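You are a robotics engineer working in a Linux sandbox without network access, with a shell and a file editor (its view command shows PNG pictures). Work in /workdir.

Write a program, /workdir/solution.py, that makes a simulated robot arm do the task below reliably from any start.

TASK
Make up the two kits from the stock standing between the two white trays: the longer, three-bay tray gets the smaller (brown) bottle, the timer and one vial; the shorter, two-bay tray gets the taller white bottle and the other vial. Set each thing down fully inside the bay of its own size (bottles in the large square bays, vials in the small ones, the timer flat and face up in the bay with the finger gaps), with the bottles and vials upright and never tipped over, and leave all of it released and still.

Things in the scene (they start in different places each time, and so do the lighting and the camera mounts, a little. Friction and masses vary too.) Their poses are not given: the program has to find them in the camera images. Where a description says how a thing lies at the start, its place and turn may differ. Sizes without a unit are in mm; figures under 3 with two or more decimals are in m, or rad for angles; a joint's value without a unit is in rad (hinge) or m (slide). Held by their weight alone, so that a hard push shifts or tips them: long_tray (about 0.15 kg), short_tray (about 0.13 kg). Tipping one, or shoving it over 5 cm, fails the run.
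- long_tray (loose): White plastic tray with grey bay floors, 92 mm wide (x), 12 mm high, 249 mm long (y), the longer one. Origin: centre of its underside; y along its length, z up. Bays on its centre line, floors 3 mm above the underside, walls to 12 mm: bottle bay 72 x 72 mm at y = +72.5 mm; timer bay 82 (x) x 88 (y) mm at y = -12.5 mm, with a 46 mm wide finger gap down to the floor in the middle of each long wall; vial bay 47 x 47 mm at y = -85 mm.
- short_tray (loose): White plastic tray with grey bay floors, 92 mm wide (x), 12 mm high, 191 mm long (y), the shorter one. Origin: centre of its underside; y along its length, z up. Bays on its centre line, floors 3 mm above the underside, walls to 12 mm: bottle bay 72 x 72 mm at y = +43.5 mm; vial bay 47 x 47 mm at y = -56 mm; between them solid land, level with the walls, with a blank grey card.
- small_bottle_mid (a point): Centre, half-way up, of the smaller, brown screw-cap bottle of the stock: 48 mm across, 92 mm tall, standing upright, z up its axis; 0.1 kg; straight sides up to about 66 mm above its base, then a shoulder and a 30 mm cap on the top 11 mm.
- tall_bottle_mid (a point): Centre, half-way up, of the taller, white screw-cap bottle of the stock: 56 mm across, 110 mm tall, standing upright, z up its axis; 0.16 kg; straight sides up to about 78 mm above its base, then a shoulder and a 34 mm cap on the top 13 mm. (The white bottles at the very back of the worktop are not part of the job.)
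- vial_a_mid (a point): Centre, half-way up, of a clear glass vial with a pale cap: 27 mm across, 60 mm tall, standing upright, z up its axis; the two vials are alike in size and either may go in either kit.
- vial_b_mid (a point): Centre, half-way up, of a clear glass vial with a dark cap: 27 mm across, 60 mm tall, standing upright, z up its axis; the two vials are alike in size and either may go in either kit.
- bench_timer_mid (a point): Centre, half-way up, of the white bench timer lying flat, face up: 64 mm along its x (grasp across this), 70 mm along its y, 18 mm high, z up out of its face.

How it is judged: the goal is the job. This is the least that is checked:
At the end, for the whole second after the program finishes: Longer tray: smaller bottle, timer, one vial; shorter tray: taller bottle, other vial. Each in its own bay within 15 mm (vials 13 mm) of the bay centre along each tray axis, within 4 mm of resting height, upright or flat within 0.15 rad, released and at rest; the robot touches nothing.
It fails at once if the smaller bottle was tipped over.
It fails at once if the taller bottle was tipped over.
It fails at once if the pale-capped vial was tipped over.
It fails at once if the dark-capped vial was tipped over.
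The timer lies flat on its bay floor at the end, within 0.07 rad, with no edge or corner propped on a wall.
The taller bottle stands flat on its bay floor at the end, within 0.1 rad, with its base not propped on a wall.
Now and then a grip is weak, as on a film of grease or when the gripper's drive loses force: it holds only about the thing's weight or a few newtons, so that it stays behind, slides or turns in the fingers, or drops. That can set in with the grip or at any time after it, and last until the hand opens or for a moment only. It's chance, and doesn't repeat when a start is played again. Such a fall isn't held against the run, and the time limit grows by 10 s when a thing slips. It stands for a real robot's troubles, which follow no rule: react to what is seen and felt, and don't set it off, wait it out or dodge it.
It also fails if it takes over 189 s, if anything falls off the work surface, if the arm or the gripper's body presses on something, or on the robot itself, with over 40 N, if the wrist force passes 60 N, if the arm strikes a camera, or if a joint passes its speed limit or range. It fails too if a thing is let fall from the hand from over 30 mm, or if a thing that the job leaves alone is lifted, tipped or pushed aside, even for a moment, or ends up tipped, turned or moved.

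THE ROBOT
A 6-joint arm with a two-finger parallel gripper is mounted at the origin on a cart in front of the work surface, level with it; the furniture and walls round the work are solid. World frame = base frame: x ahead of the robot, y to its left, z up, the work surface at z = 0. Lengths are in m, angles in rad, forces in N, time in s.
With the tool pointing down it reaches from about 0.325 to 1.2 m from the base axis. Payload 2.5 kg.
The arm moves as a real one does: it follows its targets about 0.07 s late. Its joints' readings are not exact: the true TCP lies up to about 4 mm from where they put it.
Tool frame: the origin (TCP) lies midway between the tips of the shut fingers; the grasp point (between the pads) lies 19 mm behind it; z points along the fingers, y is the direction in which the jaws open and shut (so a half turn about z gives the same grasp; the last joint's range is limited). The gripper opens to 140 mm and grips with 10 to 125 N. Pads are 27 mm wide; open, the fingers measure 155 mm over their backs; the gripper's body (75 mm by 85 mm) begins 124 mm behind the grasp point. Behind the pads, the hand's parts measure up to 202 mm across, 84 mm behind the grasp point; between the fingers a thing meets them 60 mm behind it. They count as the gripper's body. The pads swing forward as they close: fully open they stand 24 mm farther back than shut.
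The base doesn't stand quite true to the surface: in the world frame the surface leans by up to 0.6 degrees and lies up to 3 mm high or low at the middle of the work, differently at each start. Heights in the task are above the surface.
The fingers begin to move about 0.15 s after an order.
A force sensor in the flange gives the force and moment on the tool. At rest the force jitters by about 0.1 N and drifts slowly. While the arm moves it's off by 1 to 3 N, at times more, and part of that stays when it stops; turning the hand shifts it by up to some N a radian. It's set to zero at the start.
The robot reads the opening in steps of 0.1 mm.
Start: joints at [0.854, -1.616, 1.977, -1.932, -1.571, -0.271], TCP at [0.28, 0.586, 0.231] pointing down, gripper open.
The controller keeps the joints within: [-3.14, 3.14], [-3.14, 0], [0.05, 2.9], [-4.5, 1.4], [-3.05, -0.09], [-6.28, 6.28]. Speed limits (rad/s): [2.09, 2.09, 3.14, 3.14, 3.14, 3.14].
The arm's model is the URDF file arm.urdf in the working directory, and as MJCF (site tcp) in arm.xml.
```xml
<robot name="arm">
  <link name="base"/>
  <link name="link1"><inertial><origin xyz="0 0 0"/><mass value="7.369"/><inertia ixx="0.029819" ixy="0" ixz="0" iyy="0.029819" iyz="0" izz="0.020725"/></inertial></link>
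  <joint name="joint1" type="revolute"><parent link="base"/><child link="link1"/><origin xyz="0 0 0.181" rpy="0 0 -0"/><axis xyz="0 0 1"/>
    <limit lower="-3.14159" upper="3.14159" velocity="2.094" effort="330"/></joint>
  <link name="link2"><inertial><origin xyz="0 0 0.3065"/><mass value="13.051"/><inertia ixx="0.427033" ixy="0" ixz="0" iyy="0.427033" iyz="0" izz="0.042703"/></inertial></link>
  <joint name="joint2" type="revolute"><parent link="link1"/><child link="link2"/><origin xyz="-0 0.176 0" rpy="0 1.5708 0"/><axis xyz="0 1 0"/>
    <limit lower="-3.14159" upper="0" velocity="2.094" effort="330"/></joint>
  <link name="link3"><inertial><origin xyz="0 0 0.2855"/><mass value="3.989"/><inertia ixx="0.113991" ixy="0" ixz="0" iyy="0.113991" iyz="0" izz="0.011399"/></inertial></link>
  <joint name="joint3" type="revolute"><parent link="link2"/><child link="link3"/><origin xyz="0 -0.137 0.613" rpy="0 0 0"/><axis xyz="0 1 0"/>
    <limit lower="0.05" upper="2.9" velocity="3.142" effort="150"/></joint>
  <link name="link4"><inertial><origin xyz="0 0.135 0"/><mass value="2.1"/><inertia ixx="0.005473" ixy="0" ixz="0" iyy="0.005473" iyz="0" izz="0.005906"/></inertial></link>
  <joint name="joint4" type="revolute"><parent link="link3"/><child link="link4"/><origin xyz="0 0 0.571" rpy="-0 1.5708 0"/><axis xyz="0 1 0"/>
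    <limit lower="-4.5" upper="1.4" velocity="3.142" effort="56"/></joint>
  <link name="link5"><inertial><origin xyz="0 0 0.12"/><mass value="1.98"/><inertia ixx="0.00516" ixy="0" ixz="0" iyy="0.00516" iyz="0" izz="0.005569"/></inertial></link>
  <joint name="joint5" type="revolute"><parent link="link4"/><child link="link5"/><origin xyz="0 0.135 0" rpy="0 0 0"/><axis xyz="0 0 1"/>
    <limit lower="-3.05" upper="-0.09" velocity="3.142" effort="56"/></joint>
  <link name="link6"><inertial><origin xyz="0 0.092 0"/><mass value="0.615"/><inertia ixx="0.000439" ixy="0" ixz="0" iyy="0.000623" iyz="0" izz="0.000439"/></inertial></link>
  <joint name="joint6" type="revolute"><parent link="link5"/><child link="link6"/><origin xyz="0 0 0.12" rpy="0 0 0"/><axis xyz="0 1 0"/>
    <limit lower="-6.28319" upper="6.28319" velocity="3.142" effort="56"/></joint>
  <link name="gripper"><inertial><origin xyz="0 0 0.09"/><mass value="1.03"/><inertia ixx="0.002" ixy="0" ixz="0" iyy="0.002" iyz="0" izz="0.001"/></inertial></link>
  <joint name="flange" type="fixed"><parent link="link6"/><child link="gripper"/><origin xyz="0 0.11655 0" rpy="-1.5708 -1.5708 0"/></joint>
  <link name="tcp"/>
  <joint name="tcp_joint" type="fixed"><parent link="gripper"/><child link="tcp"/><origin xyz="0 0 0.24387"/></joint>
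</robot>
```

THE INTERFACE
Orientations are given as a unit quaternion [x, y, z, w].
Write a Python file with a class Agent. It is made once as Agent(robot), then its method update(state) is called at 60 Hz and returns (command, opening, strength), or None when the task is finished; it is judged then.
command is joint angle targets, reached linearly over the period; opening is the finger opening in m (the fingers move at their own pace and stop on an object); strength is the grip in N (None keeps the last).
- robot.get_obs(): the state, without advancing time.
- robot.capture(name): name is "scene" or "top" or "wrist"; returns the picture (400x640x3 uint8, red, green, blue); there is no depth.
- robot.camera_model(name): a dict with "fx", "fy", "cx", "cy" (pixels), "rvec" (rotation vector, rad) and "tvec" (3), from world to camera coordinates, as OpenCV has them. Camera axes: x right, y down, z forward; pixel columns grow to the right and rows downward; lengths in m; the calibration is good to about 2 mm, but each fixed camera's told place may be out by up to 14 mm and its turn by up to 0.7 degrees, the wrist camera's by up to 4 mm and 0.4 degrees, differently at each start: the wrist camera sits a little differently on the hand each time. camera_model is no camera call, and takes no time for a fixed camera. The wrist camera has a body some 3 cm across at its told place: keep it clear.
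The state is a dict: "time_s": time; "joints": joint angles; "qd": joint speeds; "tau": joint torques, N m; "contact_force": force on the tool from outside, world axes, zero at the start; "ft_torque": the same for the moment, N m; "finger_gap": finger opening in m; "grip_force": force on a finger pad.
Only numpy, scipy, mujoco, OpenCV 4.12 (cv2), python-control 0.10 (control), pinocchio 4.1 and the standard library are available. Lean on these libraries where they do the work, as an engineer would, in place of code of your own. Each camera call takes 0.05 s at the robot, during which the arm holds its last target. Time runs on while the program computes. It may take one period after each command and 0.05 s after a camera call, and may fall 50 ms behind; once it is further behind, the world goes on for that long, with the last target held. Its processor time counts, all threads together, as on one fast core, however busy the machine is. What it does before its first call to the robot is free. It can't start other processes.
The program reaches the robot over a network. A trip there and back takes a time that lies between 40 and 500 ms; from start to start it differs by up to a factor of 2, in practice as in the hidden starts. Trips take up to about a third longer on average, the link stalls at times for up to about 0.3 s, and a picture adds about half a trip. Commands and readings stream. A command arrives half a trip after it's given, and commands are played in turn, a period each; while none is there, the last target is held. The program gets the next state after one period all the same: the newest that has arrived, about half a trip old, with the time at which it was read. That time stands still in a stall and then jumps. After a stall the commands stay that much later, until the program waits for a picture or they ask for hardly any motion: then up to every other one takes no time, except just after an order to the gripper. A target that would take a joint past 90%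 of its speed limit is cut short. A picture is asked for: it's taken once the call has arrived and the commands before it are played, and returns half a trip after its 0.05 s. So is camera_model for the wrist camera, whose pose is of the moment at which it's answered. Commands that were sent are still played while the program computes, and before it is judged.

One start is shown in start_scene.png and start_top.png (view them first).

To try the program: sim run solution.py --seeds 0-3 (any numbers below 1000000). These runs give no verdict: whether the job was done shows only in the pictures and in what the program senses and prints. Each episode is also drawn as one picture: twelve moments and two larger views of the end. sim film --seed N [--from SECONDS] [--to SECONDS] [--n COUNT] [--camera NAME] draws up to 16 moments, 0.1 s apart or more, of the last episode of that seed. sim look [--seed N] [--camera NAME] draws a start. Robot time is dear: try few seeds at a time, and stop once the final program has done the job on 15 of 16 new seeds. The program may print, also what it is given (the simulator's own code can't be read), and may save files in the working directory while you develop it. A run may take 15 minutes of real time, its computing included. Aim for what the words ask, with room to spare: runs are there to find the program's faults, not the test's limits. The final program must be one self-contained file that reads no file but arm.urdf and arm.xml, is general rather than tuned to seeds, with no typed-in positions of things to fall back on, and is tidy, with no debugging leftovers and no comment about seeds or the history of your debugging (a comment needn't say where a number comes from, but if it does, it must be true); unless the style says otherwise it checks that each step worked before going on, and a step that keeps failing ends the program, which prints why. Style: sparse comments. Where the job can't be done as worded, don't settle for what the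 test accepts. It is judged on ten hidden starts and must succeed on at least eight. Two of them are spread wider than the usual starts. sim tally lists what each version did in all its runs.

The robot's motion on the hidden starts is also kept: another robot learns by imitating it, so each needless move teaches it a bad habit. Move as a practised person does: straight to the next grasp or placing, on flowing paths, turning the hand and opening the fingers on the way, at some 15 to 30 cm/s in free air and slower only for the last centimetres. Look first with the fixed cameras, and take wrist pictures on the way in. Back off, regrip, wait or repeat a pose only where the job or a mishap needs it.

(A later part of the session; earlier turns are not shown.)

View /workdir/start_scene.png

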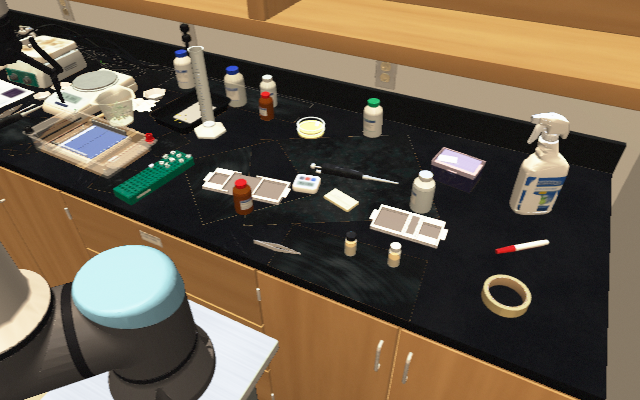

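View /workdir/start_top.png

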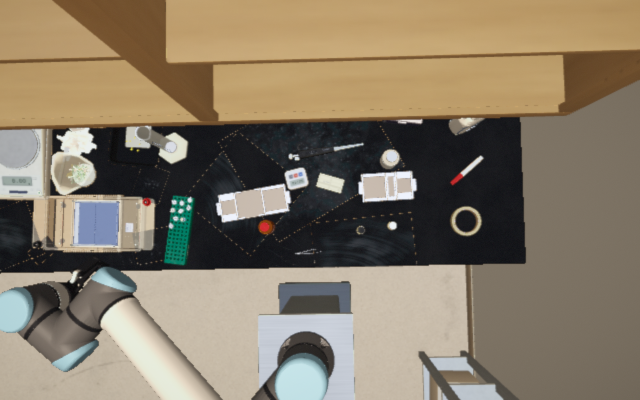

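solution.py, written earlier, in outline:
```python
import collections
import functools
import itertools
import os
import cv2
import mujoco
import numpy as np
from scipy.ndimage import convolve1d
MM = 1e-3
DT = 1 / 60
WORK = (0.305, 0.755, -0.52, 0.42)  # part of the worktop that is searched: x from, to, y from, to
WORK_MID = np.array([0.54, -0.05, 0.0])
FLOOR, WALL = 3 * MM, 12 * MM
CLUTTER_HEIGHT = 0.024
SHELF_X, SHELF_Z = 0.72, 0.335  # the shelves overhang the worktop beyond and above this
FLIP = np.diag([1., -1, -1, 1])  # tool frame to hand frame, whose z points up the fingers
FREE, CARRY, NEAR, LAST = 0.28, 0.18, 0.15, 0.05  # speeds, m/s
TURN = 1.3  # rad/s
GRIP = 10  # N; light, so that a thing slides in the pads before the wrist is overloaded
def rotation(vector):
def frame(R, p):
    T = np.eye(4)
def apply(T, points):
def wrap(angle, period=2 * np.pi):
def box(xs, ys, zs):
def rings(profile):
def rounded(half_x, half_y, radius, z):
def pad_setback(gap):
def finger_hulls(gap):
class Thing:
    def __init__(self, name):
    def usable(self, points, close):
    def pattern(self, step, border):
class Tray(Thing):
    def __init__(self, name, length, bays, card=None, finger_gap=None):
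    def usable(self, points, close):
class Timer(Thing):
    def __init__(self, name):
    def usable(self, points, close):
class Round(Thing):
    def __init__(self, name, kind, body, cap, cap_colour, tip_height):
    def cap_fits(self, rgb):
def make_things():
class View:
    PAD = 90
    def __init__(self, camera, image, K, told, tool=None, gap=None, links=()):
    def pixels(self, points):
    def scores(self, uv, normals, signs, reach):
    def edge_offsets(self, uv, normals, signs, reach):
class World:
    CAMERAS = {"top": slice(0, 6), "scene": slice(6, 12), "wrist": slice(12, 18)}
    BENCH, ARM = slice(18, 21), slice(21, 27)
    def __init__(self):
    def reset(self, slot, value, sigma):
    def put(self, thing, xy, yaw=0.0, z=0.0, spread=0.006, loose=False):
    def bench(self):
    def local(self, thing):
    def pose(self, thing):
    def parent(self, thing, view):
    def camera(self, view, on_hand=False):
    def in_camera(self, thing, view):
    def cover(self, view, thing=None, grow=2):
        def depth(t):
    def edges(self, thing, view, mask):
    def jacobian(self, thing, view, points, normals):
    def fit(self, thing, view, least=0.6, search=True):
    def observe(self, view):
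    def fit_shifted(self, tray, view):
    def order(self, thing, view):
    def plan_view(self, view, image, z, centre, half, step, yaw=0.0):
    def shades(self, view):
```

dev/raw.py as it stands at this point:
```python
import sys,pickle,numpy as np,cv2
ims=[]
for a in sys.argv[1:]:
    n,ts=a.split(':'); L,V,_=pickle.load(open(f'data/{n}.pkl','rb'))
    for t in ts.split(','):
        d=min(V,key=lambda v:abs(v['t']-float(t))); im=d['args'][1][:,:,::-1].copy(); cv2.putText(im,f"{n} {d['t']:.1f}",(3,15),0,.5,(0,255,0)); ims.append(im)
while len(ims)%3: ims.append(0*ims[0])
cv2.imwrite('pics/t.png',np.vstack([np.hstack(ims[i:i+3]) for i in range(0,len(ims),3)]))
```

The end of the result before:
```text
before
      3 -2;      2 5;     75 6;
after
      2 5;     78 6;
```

```bash
cd /workdir; sim run solution.py --seeds 202,300-307 | grep -v "s  the .* stands in"
```

```text
seed 202: ran (49.35 s, 1.29 s of it while the program computed)
  peaks (forces smoothed over 0.04 s; joint_speed as a share of its limit): {'wrist_N': 36.17, 'joint_speed': 0.29}
  printed:
      28.2 s  the dark-capped vial did not come down as expected
      29.7 s  the dark-capped vial is seen to stand in the short tray
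      47.9 s  both kits are made up
seed 300: ran (42.01 s, 1.04 s of it while the program computed)
  peaks (forces smoothed over 0.04 s; joint_speed as a share of its limit): {'wrist_N': 19.02, 'joint_speed': 0.32}
  printed:
      40.6 s  both kits are made up
seed 301: ran (47.03 s, 1.2 s of it while the program computed)
  peaks (forces smoothed over 0.04 s; joint_speed as a share of its limit): {'wrist_N': 17.14, 'joint_speed': 0.46}
  printed:
      45.6 s  both kits are made up
seed 302: ran (54.93 s, 1.32 s of it while the program computed)
  peaks (forces smoothed over 0.04 s; joint_speed as a share of its limit): {'wrist_N': 24.99, 'joint_speed': 0.28}
  printed:
      15.9 s  the grip on the dark-capped vial has given way
      42.5 s  the pale-capped vial did not come down as expected
      44.0 s  the pale-capped vial is seen to stand in the short tray
      53.5 s  both kits are made up
seed 303: ran (43.86 s, 0.93 s of it while the program computed)
  peaks (forces smoothed over 0.04 s; joint_speed as a share of its limit): {'wrist_N': 17.16, 'joint_speed': 0.32}
  printed:
      42.4 s  both kits are made up
seed 304: ran (41.88 s, 0.9 s of it while the program computed)
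  peaks (forces smoothed over 0.04 s; joint_speed as a share of its limit): {'wrist_N': 22.35, 'joint_speed': 0.32}
  printed:
      40.5 s  both kits are made up
seed 305: ran (46.93 s, 1.03 s of it while the program computed)
  peaks (forces smoothed over 0.04 s; joint_speed as a share of its limit): {'wrist_N': 19.01, 'joint_speed': 0.3}
  printed:
      45.4 s  both kits are made up
seed 306: ran (43.23 s, 0.86 s of it while the program computed)
  peaks (forces smoothed over 0.04 s; joint_speed as a share of its limit): {'wrist_N': 15.47, 'joint_speed': 0.32}
  printed:
      41.8 s  both kits are made up
seed 307: ran (56.01 s, 1.43 s of it while the program computed)
  peaks (forces smoothed over 0.04 s; joint_speed as a share of its limit): {'wrist_N': 23.93, 'joint_speed': 0.29}
  printed:
      33.5 s  the pale-capped vial has moved in the hand
      38.7 s  the grip on the timer has given way
      42.9 s  the grip on the timer has given way
      54.6 s  both kits are made up
seed 202 drawn, picture: /workdir/pics/film_37_202.png
seed 300 drawn, picture: /workdir/pics/film_37_300.png
seed 301 drawn, picture: /workdir/pics/film_37_301.png
seed 302 drawn, picture: /workdir/pics/film_37_302.png
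seed 303 drawn, picture: /workdir/pics/film_37_303.png
seed 304 drawn, picture: /workdir/pics/film_37_304.png
seed 305 drawn, picture: /workdir/pics/film_37_305.png
seed 306 drawn, picture: /workdir/pics/film_37_306.png
seed 307 drawn, picture: /workdir/pics/film_37_307.png
9 run
```

```bash
cd /workdir; cat > dev/ends.py <<'E'
import sys,glob,cv2,numpy as np
ims=[]
for s in sys.argv[1:]:
    f=max(glob.glob(f'pics/film_*_{s}.png'),key=lambda f:int(f.split('_')[1])); im=cv2.imread(f)
    a=np.hstack([cv2.resize(im[510:640,950:1150],(492,320),interpolation=cv2.INTER_CUBIC),cv2.resize(im[675:1035,180:420],(213,320)),cv2.resize(im[820:980,730:1050],(400,200),interpolation=cv2.INTER_CUBIC).repeat(1,0)[np.clip(np.arange(320),0,199)]])
    a=(255*(a/255)**.75).astype('u1'); cv2.putText(a,s,(3,20),0,.7,(0,255,0),2); ims.append(a)
if len(ims)%2: ims.append(0*a)
cv2.imwrite('pics/t.png',np.vstack([np.hstack(ims[i:i+2]) for i in range(0,len(ims),2)]))
E
python dev/ends.py 300 301 302 303 304 305 306 307; sim film --seed 307 --from 37.4 --to 45 --n 16 --camera wrist; sim tally solution.py
```

View /workdir/pics/t.png

```text
picture: /workdir/pics/part_3_307.png
version 1, dev/probe.py: 2 runs, on seeds 0-1; peak wrist force 0 N, highest fall 0 mm, largest shift of a thing to be left alone 0 mm
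version 2, dev/survey.py: 2 runs, on seeds 22-23; peak wrist force 4 N, highest fall 0 mm, largest shift of a thing to be left alone 0 mm
version 3, dev/log.py: 6 runs, on seeds 10-11,22-23,25,29; peak wrist force 49 N, highest fall 0 mm, largest shift of a thing to be left alone 0 mm
version 4, dev/drop.py: 2 runs, on seeds 13,24; peak wrist force 53 N, highest fall 45 mm, largest shift of a thing to be left alone 3 mm
version 5, dev/drop.py: 2 runs, on seeds 13,24; peak wrist force 19 N, highest fall 27 mm, largest shift of a thing to be left alone 0 mm
version 6, dev/log.py: 6 runs, on seeds 100-105; peak wrist force 27 N, highest fall 1 mm, largest shift of a thing to be left alone 0 mm
version 7, solution.py: 8 runs, on seeds 200-207; peak wrist force 60 N, highest fall 0 mm, largest shift of a thing to be left alone 0 mm
version 8, solution.py as it stands: 9 runs, on seeds 202,300-307; peak wrist force 36 N, highest fall 0 mm, largest shift of a thing to be left alone 0 mm
```

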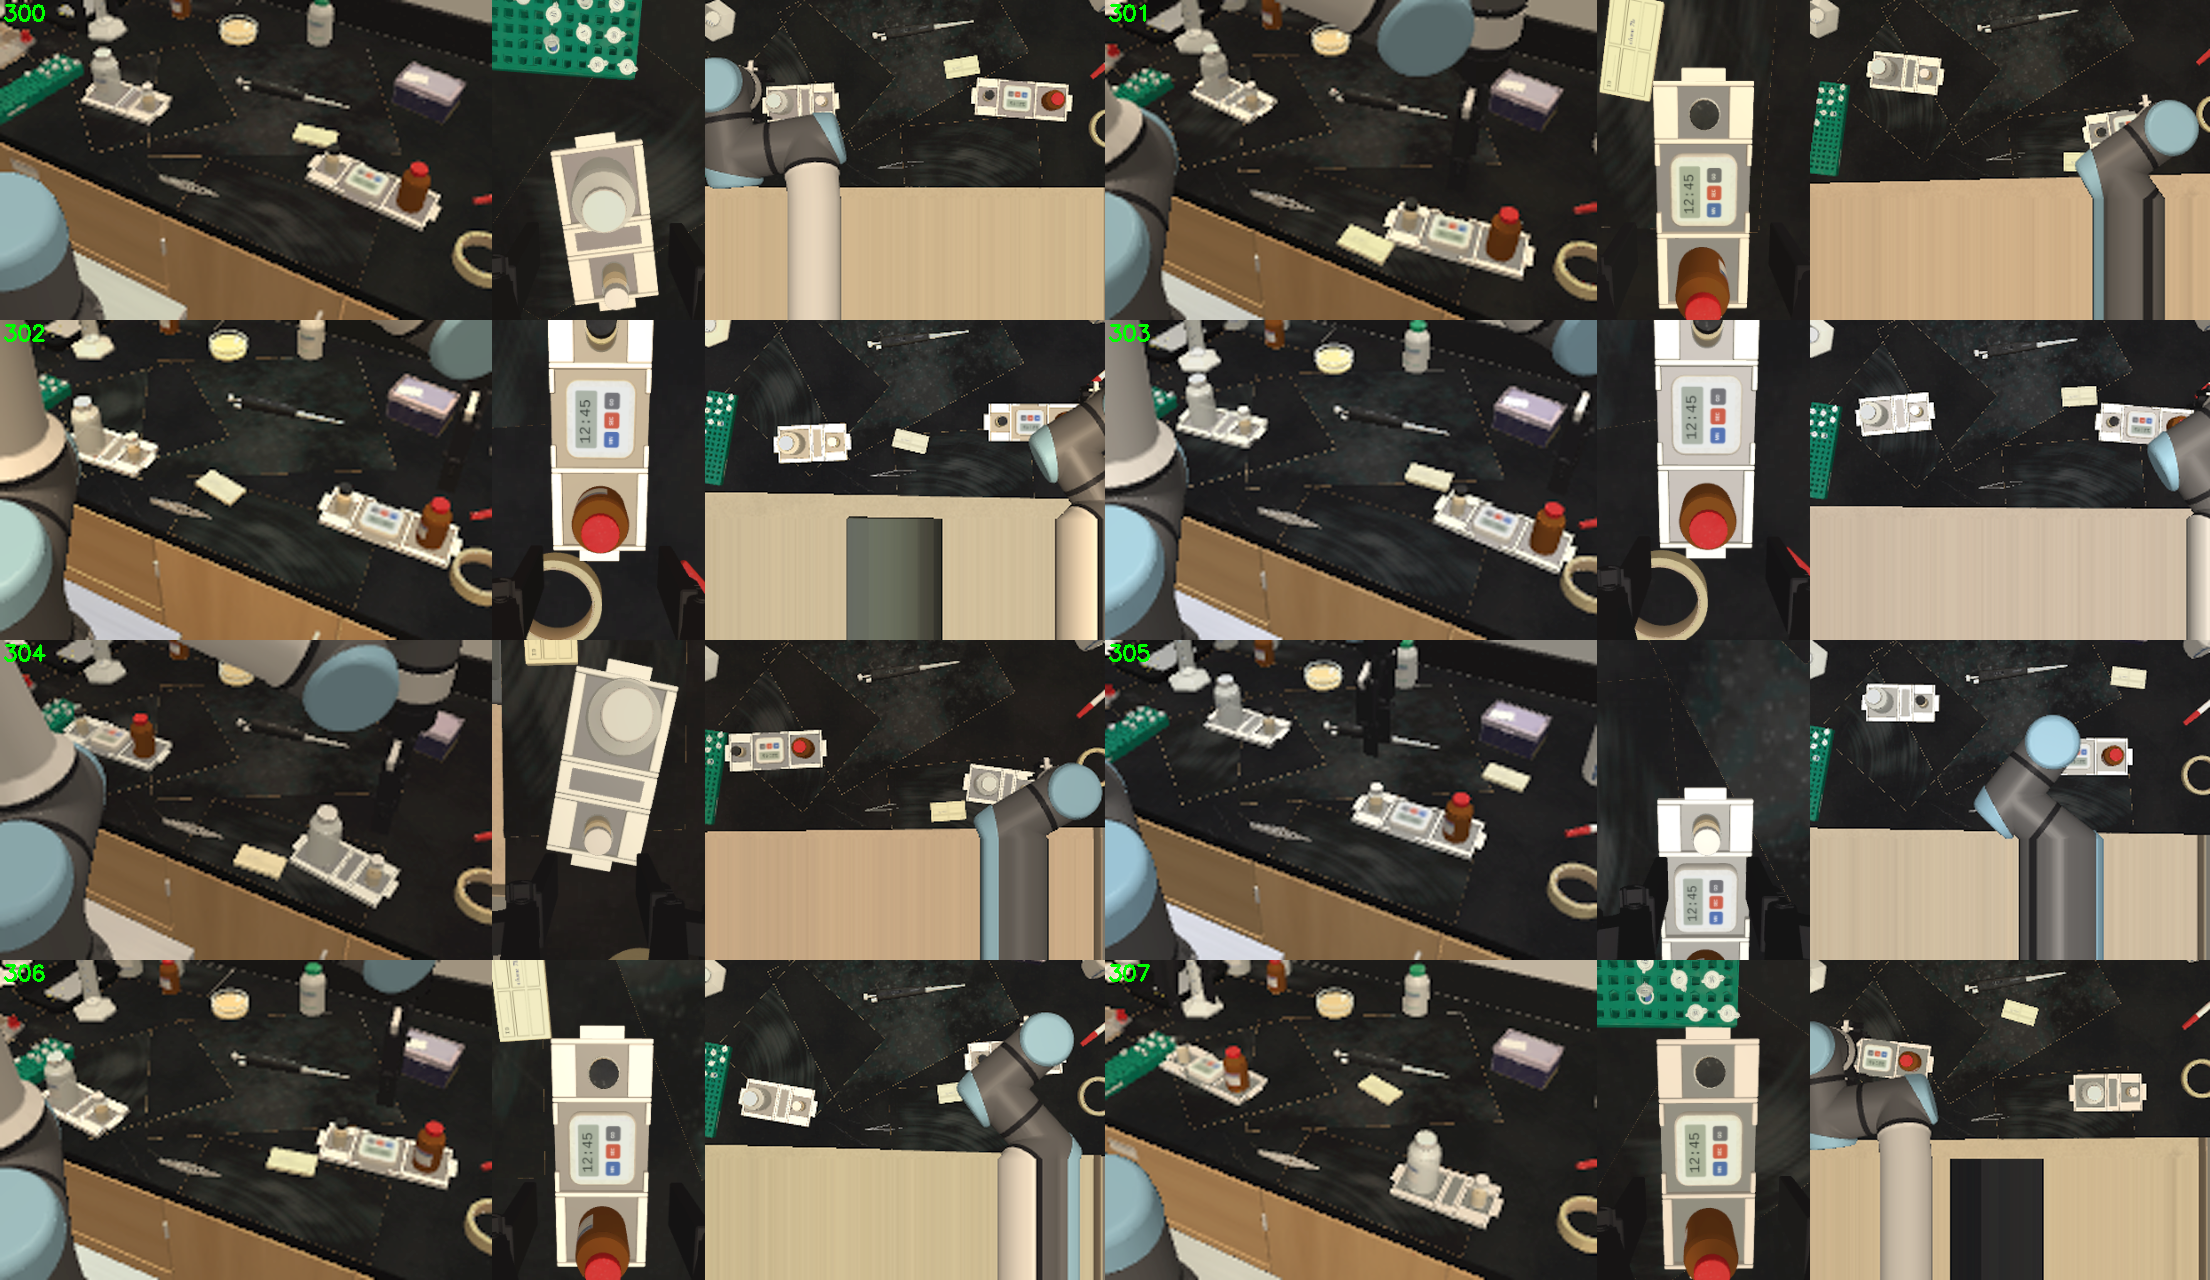

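View /workdir/pics/part_3_307.png

```bash
cd /workdir; python - <<'E'
import pickle,numpy as np,glob
from solution import Arm
np.set_printoptions(precision=2,suppress=True,linewidth=160); A=Arm()
L,V,_=pickle.load(open('data/r8300.pkl','rb'))
for r in L[(L[:,0]>37.85)&(L[:,0]<38.7)][::2]: print(round(r[0],2),A.tool(r[13:19])[:3,3]*1e3,r[7:9]*1e3,r[9:13])
for f in sorted(glob.glob('data/r*.pkl')):
    L,V,E=pickle.load(open(f,'rb')); m=(np.abs(L[:,7]-.056)<1e-6)&(L[:,9]>5)
    if m.any(): print(f,np.percentile(L[m,8],[5,50,95])*1e3,np.median(L[m,9]).round(1),E['x'][15:18]*1e3)
E
```

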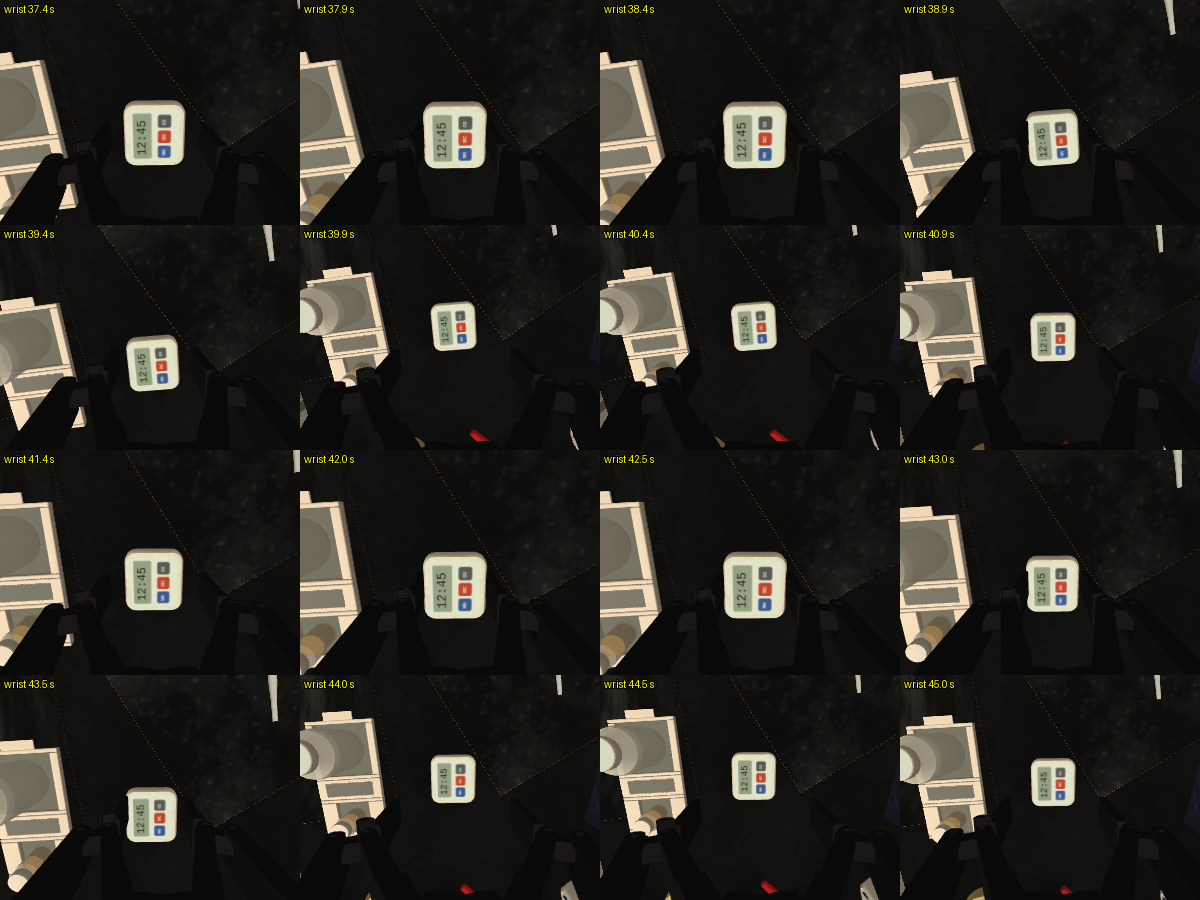

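```text
37.86 [427.06  13.44   2.65] [56.   80.08] [0.   0.08 0.65 0.14]
37.9 [427.06  13.41   2.66] [56.   69.81] [ 0.   -0.15  0.57  0.45]
37.93 [427.11  13.4    2.7 ] [56.   62.92] [11.47  0.24  1.24  9.52]
37.96 [427.25  13.35   2.81] [56.   62.92] [10.64 -0.28  0.87  2.28]
37.99 [427.26  13.35   2.81] [56.   62.92] [10.63  0.2   1.06  2.32]
38.02 [427.25  13.36   2.8 ] [56.   62.92] [10.61  0.23  0.79  2.02]
38.04 [427.26  13.38   2.8 ] [56.   62.92] [10.61 -0.11  0.9   2.14]
38.08 [427.26  13.38   2.8 ] [56.   62.92] [10.61  0.08  0.86  1.97]
38.12 [427.22  13.38   2.78] [56.   62.79] [10.72 -0.09  0.32  1.54]
38.15 [427.25  13.34   2.81] [56.   62.79] [10.67 -0.02  0.6   1.63]
38.19 [427.26  13.36   2.81] [56.   62.79] [10.67  0.01  0.6   2.  ]
38.22 [427.22  13.35   2.78] [56.   62.79] [10.67  0.01  0.76  1.76]
38.25 [427.25  13.35   2.8 ] [56.   62.79] [10.67  0.45  0.65  1.69]
38.28 [427.24  13.38   2.8 ] [56.   62.79] [10.66 -0.08  0.3   1.63]
38.3 [427.21  13.38   2.79] [56.   62.79] [10.62  0.59  0.66  1.33]
38.32 [427.2   13.36   2.79] [56.   62.79] [10.58  0.58  0.87  0.91]
38.35 [427.18  13.39   2.9 ] [56.   62.79] [10.36  0.64  0.88  1.02]
38.42 [427.15  13.4    4.  ] [56.   62.53] [9.98 0.09 0.58 0.91]
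38.47 [427.06  13.4    5.51] [56.   62.14] [9.93 0.19 0.89 1.03]
38.5 [427.01  13.42   7.41] [56.   61.62] [9.91 0.99 1.36 0.65]
38.52 [427.01  13.44   9.28] [56.  61.1] [9.89 0.28 1.15 0.68]
38.56 [427.02  13.44  12.4 ] [56.   58.11] [ 5.01 -2.93  0.17  6.99]
38.59 [426.99  13.48  16.1 ] [56.   56.16] [ 0.   -0.    1.05 -0.82]
38.62 [426.77  13.71  20.23] [56.   56.03] [ 0.   -0.15  0.21 -0.52]
38.66 [426.6   14.09  24.76] [56.   56.03] [ 0.    0.1   0.73 -0.86]
38.69 [426.26  14.84  29.42] [56.   56.03] [0.   0.1  0.17 0.79]
data/r12938.pkl [63.05 63.05 63.05] 10.9 [4.14 1.87 0.16]
data/r15774.pkl [62.92 62.92 62.92] 12.3 [1.35 0.8  3.48]
data/r17136.pkl [62.14 62.14 62.27] 18.3 [1.19 0.48 0.58]
data/r21433.pkl [63.05 63.05 63.05] 11.8 [-2.64 -1.47  0.28]
data/r29402.pkl [62.92 62.92 62.92] 12.3 [1.04 1.83 0.89]
data/r37486.pkl [63.05 63.05 63.05] 10.5 [2.58 0.36 0.78]
data/r47551.pkl [63.05 63.05 63.05] 10.3 [0.71 1.07 0.99]
data/r51224.pkl [62.92 62.92 63.05] 10.3 [0.75 0.49 2.36]
data/r58163.pkl [63.05 63.05 63.05] 10.6 [ 3.07  1.83 -0.61]
data/r59127.pkl [62.53 62.53 62.66] 18.3 [0.97 1.58 1.65]
data/r72879.pkl [63.05 63.05 63.05] 10.4 [ 0.27 -0.29  3.86]
data/r8300.pkl [62.79 62.92 62.92] 10.4 [0.02 1.11 1.94]
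```

```bash
cd /workdir; sim run solution.py --seeds 308-315 | grep -v "s  the .* stands in"; python dev/ends.py 308 309 310 311 312 313 314 315; sim tally | tail -1
```

View /workdir/pics/t.png

```text
seed 308: ran (44.49 s, 1.06 s of it while the program computed)
  peaks (forces smoothed over 0.04 s; joint_speed as a share of its limit): {'wrist_N': 24.45, 'joint_speed': 0.3}
  printed:
      43.1 s  both kits are made up
seed 309: ran (60.36 s, 1.35 s of it while the program computed)
  peaks (forces smoothed over 0.04 s; joint_speed as a share of its limit): {'wrist_N': 33.91, 'joint_speed': 0.28}
  printed:
       7.7 s  the grip on the white bottle has given way
      45.7 s  the grip on the pale-capped vial has given way
      58.9 s  both kits are made up
seed 310: ran (46.48 s, 0.97 s of it while the program computed)
  peaks (forces smoothed over 0.04 s; joint_speed as a share of its limit): {'wrist_N': 25.33, 'joint_speed': 0.29}
  printed:
      45.0 s  both kits are made up
seed 311: ran (46.5 s, 1.18 s of it while the program computed)
  peaks (forces smoothed over 0.04 s; joint_speed as a share of its limit): {'wrist_N': 23.14, 'joint_speed': 0.28}
  printed:
       9.9 s  the pale-capped vial has moved in the hand
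      45.1 s  both kits are made up
seed 312: ran (60.17 s, 1.09 s of it while the program computed)
  peaks (forces smoothed over 0.04 s; joint_speed as a share of its limit): {'wrist_N': 17.01, 'joint_speed': 0.3}
  printed:
      33.8 s  the grip on the white bottle has given way
      38.3 s  the grip on the white bottle has given way
      58.8 s  both kits are made up
seed 313: ran (48.32 s, 1.08 s of it while the program computed)
  peaks (forces smoothed over 0.04 s; joint_speed as a share of its limit): {'wrist_N': 20.59, 'joint_speed': 0.49}
  printed:
      46.9 s  both kits are made up
seed 314: ran (44.0 s, 0.88 s of it while the program computed)
  peaks (forces smoothed over 0.04 s; joint_speed as a share of its limit): {'wrist_N': 20.07, 'joint_speed': 0.32}
  printed:
      42.6 s  both kits are made up
seed 315: ran (45.56 s, 0.82 s of it while the program computed)
  peaks (forces smoothed over 0.04 s; joint_speed as a share of its limit): {'wrist_N': 28.61, 'joint_speed': 0.31}
  printed:
      44.1 s  both kits are made up
seed 308 drawn, picture: /workdir/pics/film_45_308.png
seed 309 drawn, picture: /workdir/pics/film_45_309.png
seed 310 drawn, picture: /workdir/pics/film_45_310.png
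seed 311 drawn, picture: /workdir/pics/film_45_311.png
seed 312 drawn, picture: /workdir/pics/film_45_312.png
seed 313 drawn, picture: /workdir/pics/film_45_313.png
seed 314 drawn, picture: /workdir/pics/film_45_314.png
seed 315 drawn, picture: /workdir/pics/film_45_315.png
8 run
version 8, solution.py as it stands: 17 runs, on seeds 202,300-315; peak wrist force 36 N, highest fall 6 mm, largest shift of a thing to be left alone 0 mm
```

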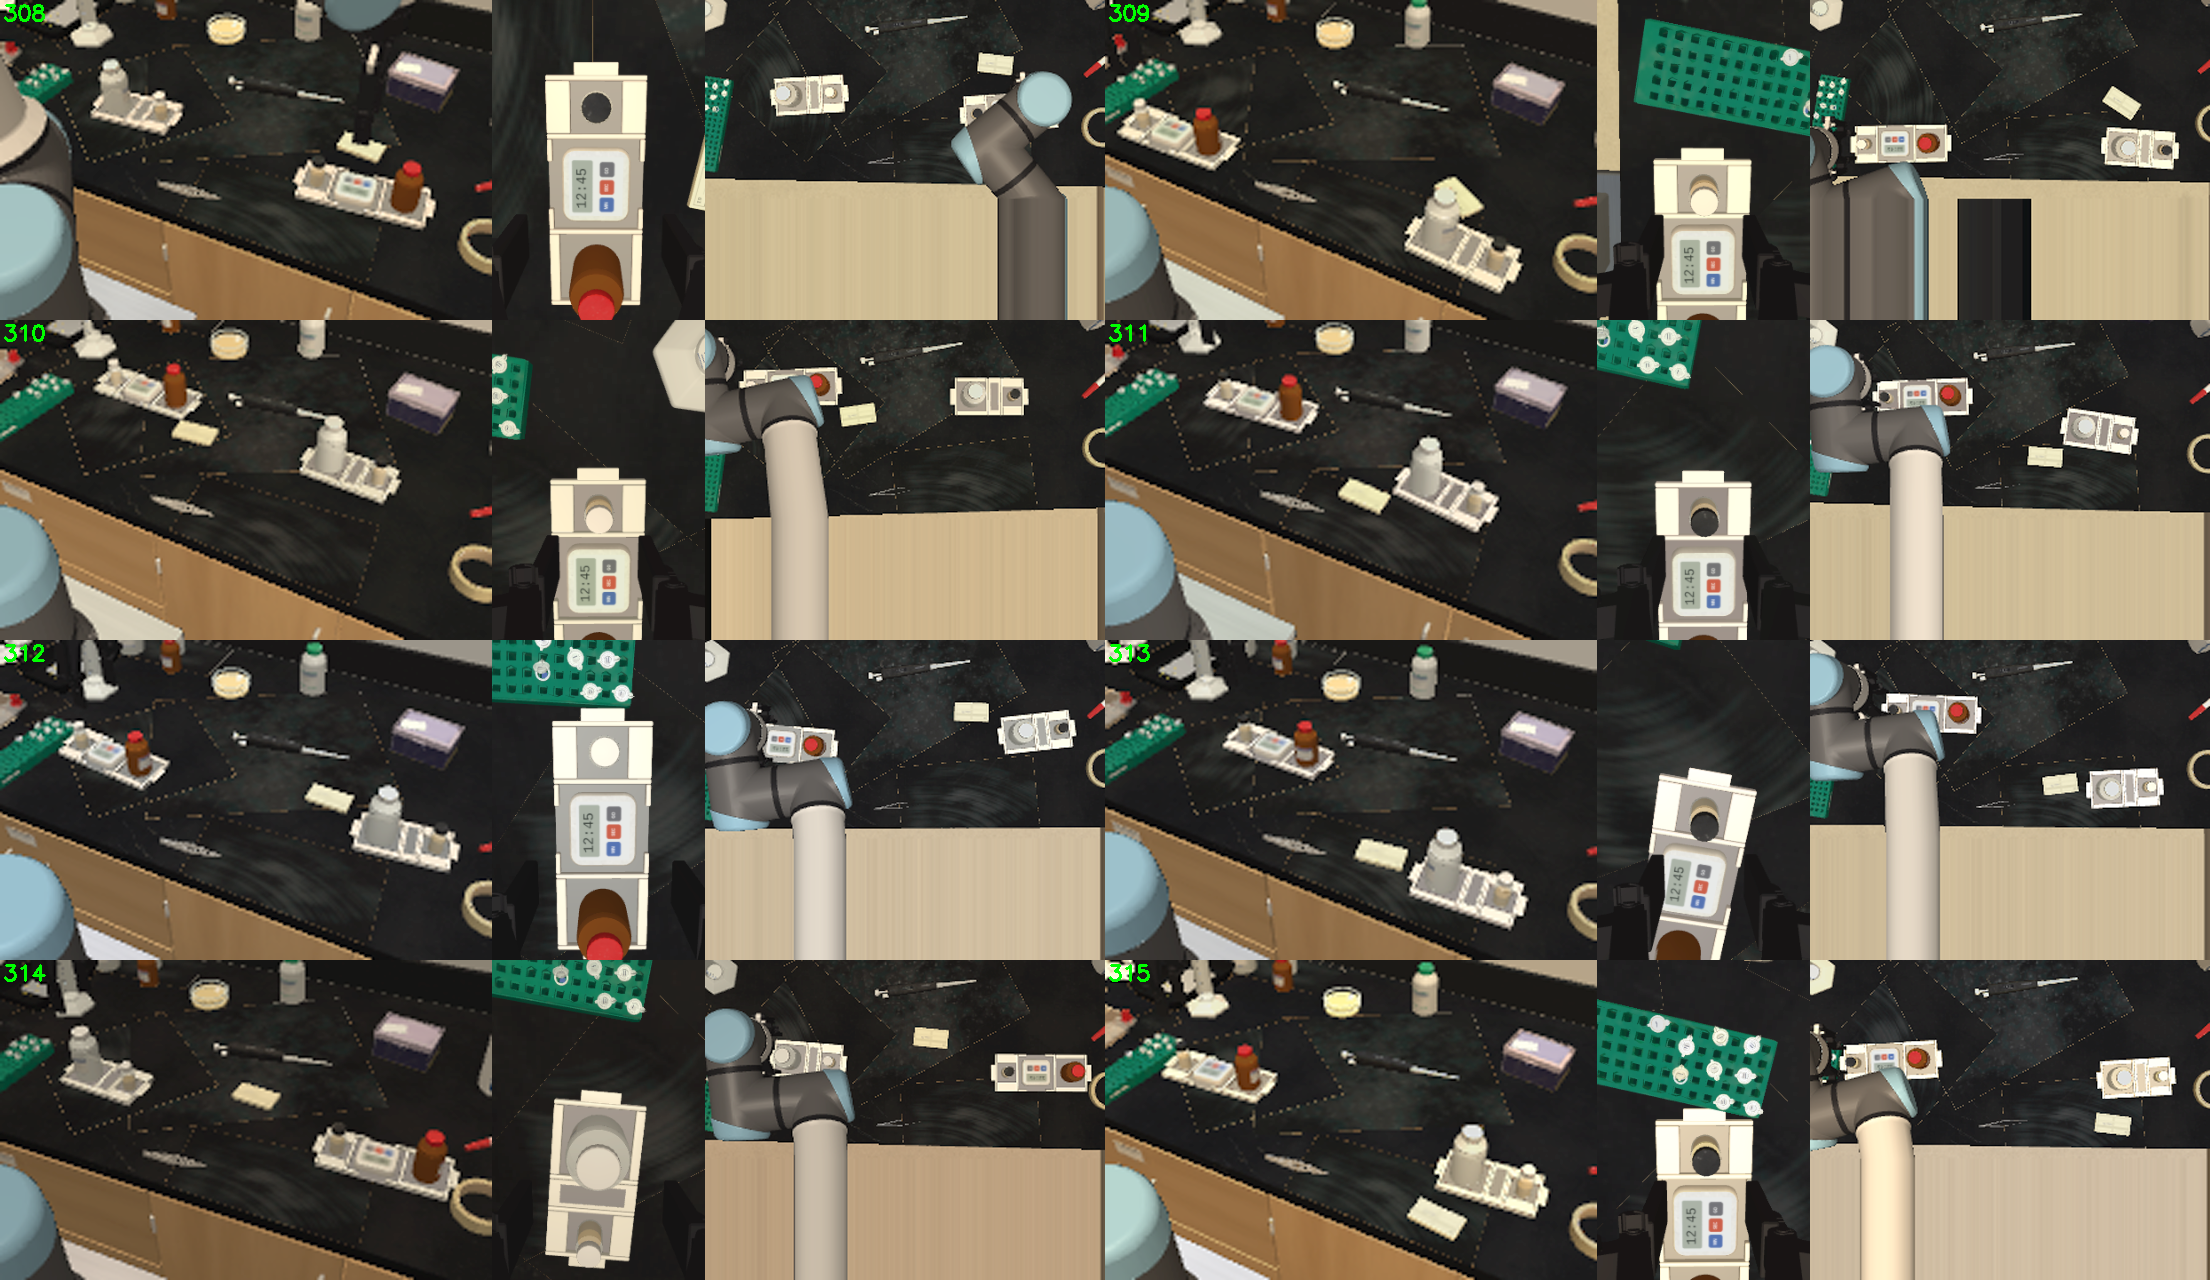

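```bash
cd /workdir; grep -n -i -E "dbg|debug|seed|pickle|open\(|print\(" solution.py; awk 'length>120' solution.py | wc -l; sim tally | tail -1
```

```text
758:        print(f"{self.state['time_s']:6.1f} s  {text}")
0
version 8, solution.py as it stands: 17 runs, on seeds 202,300-315; peak wrist force 36 N, highest fall 6 mm, largest shift of a thing to be left alone 0 mm
```

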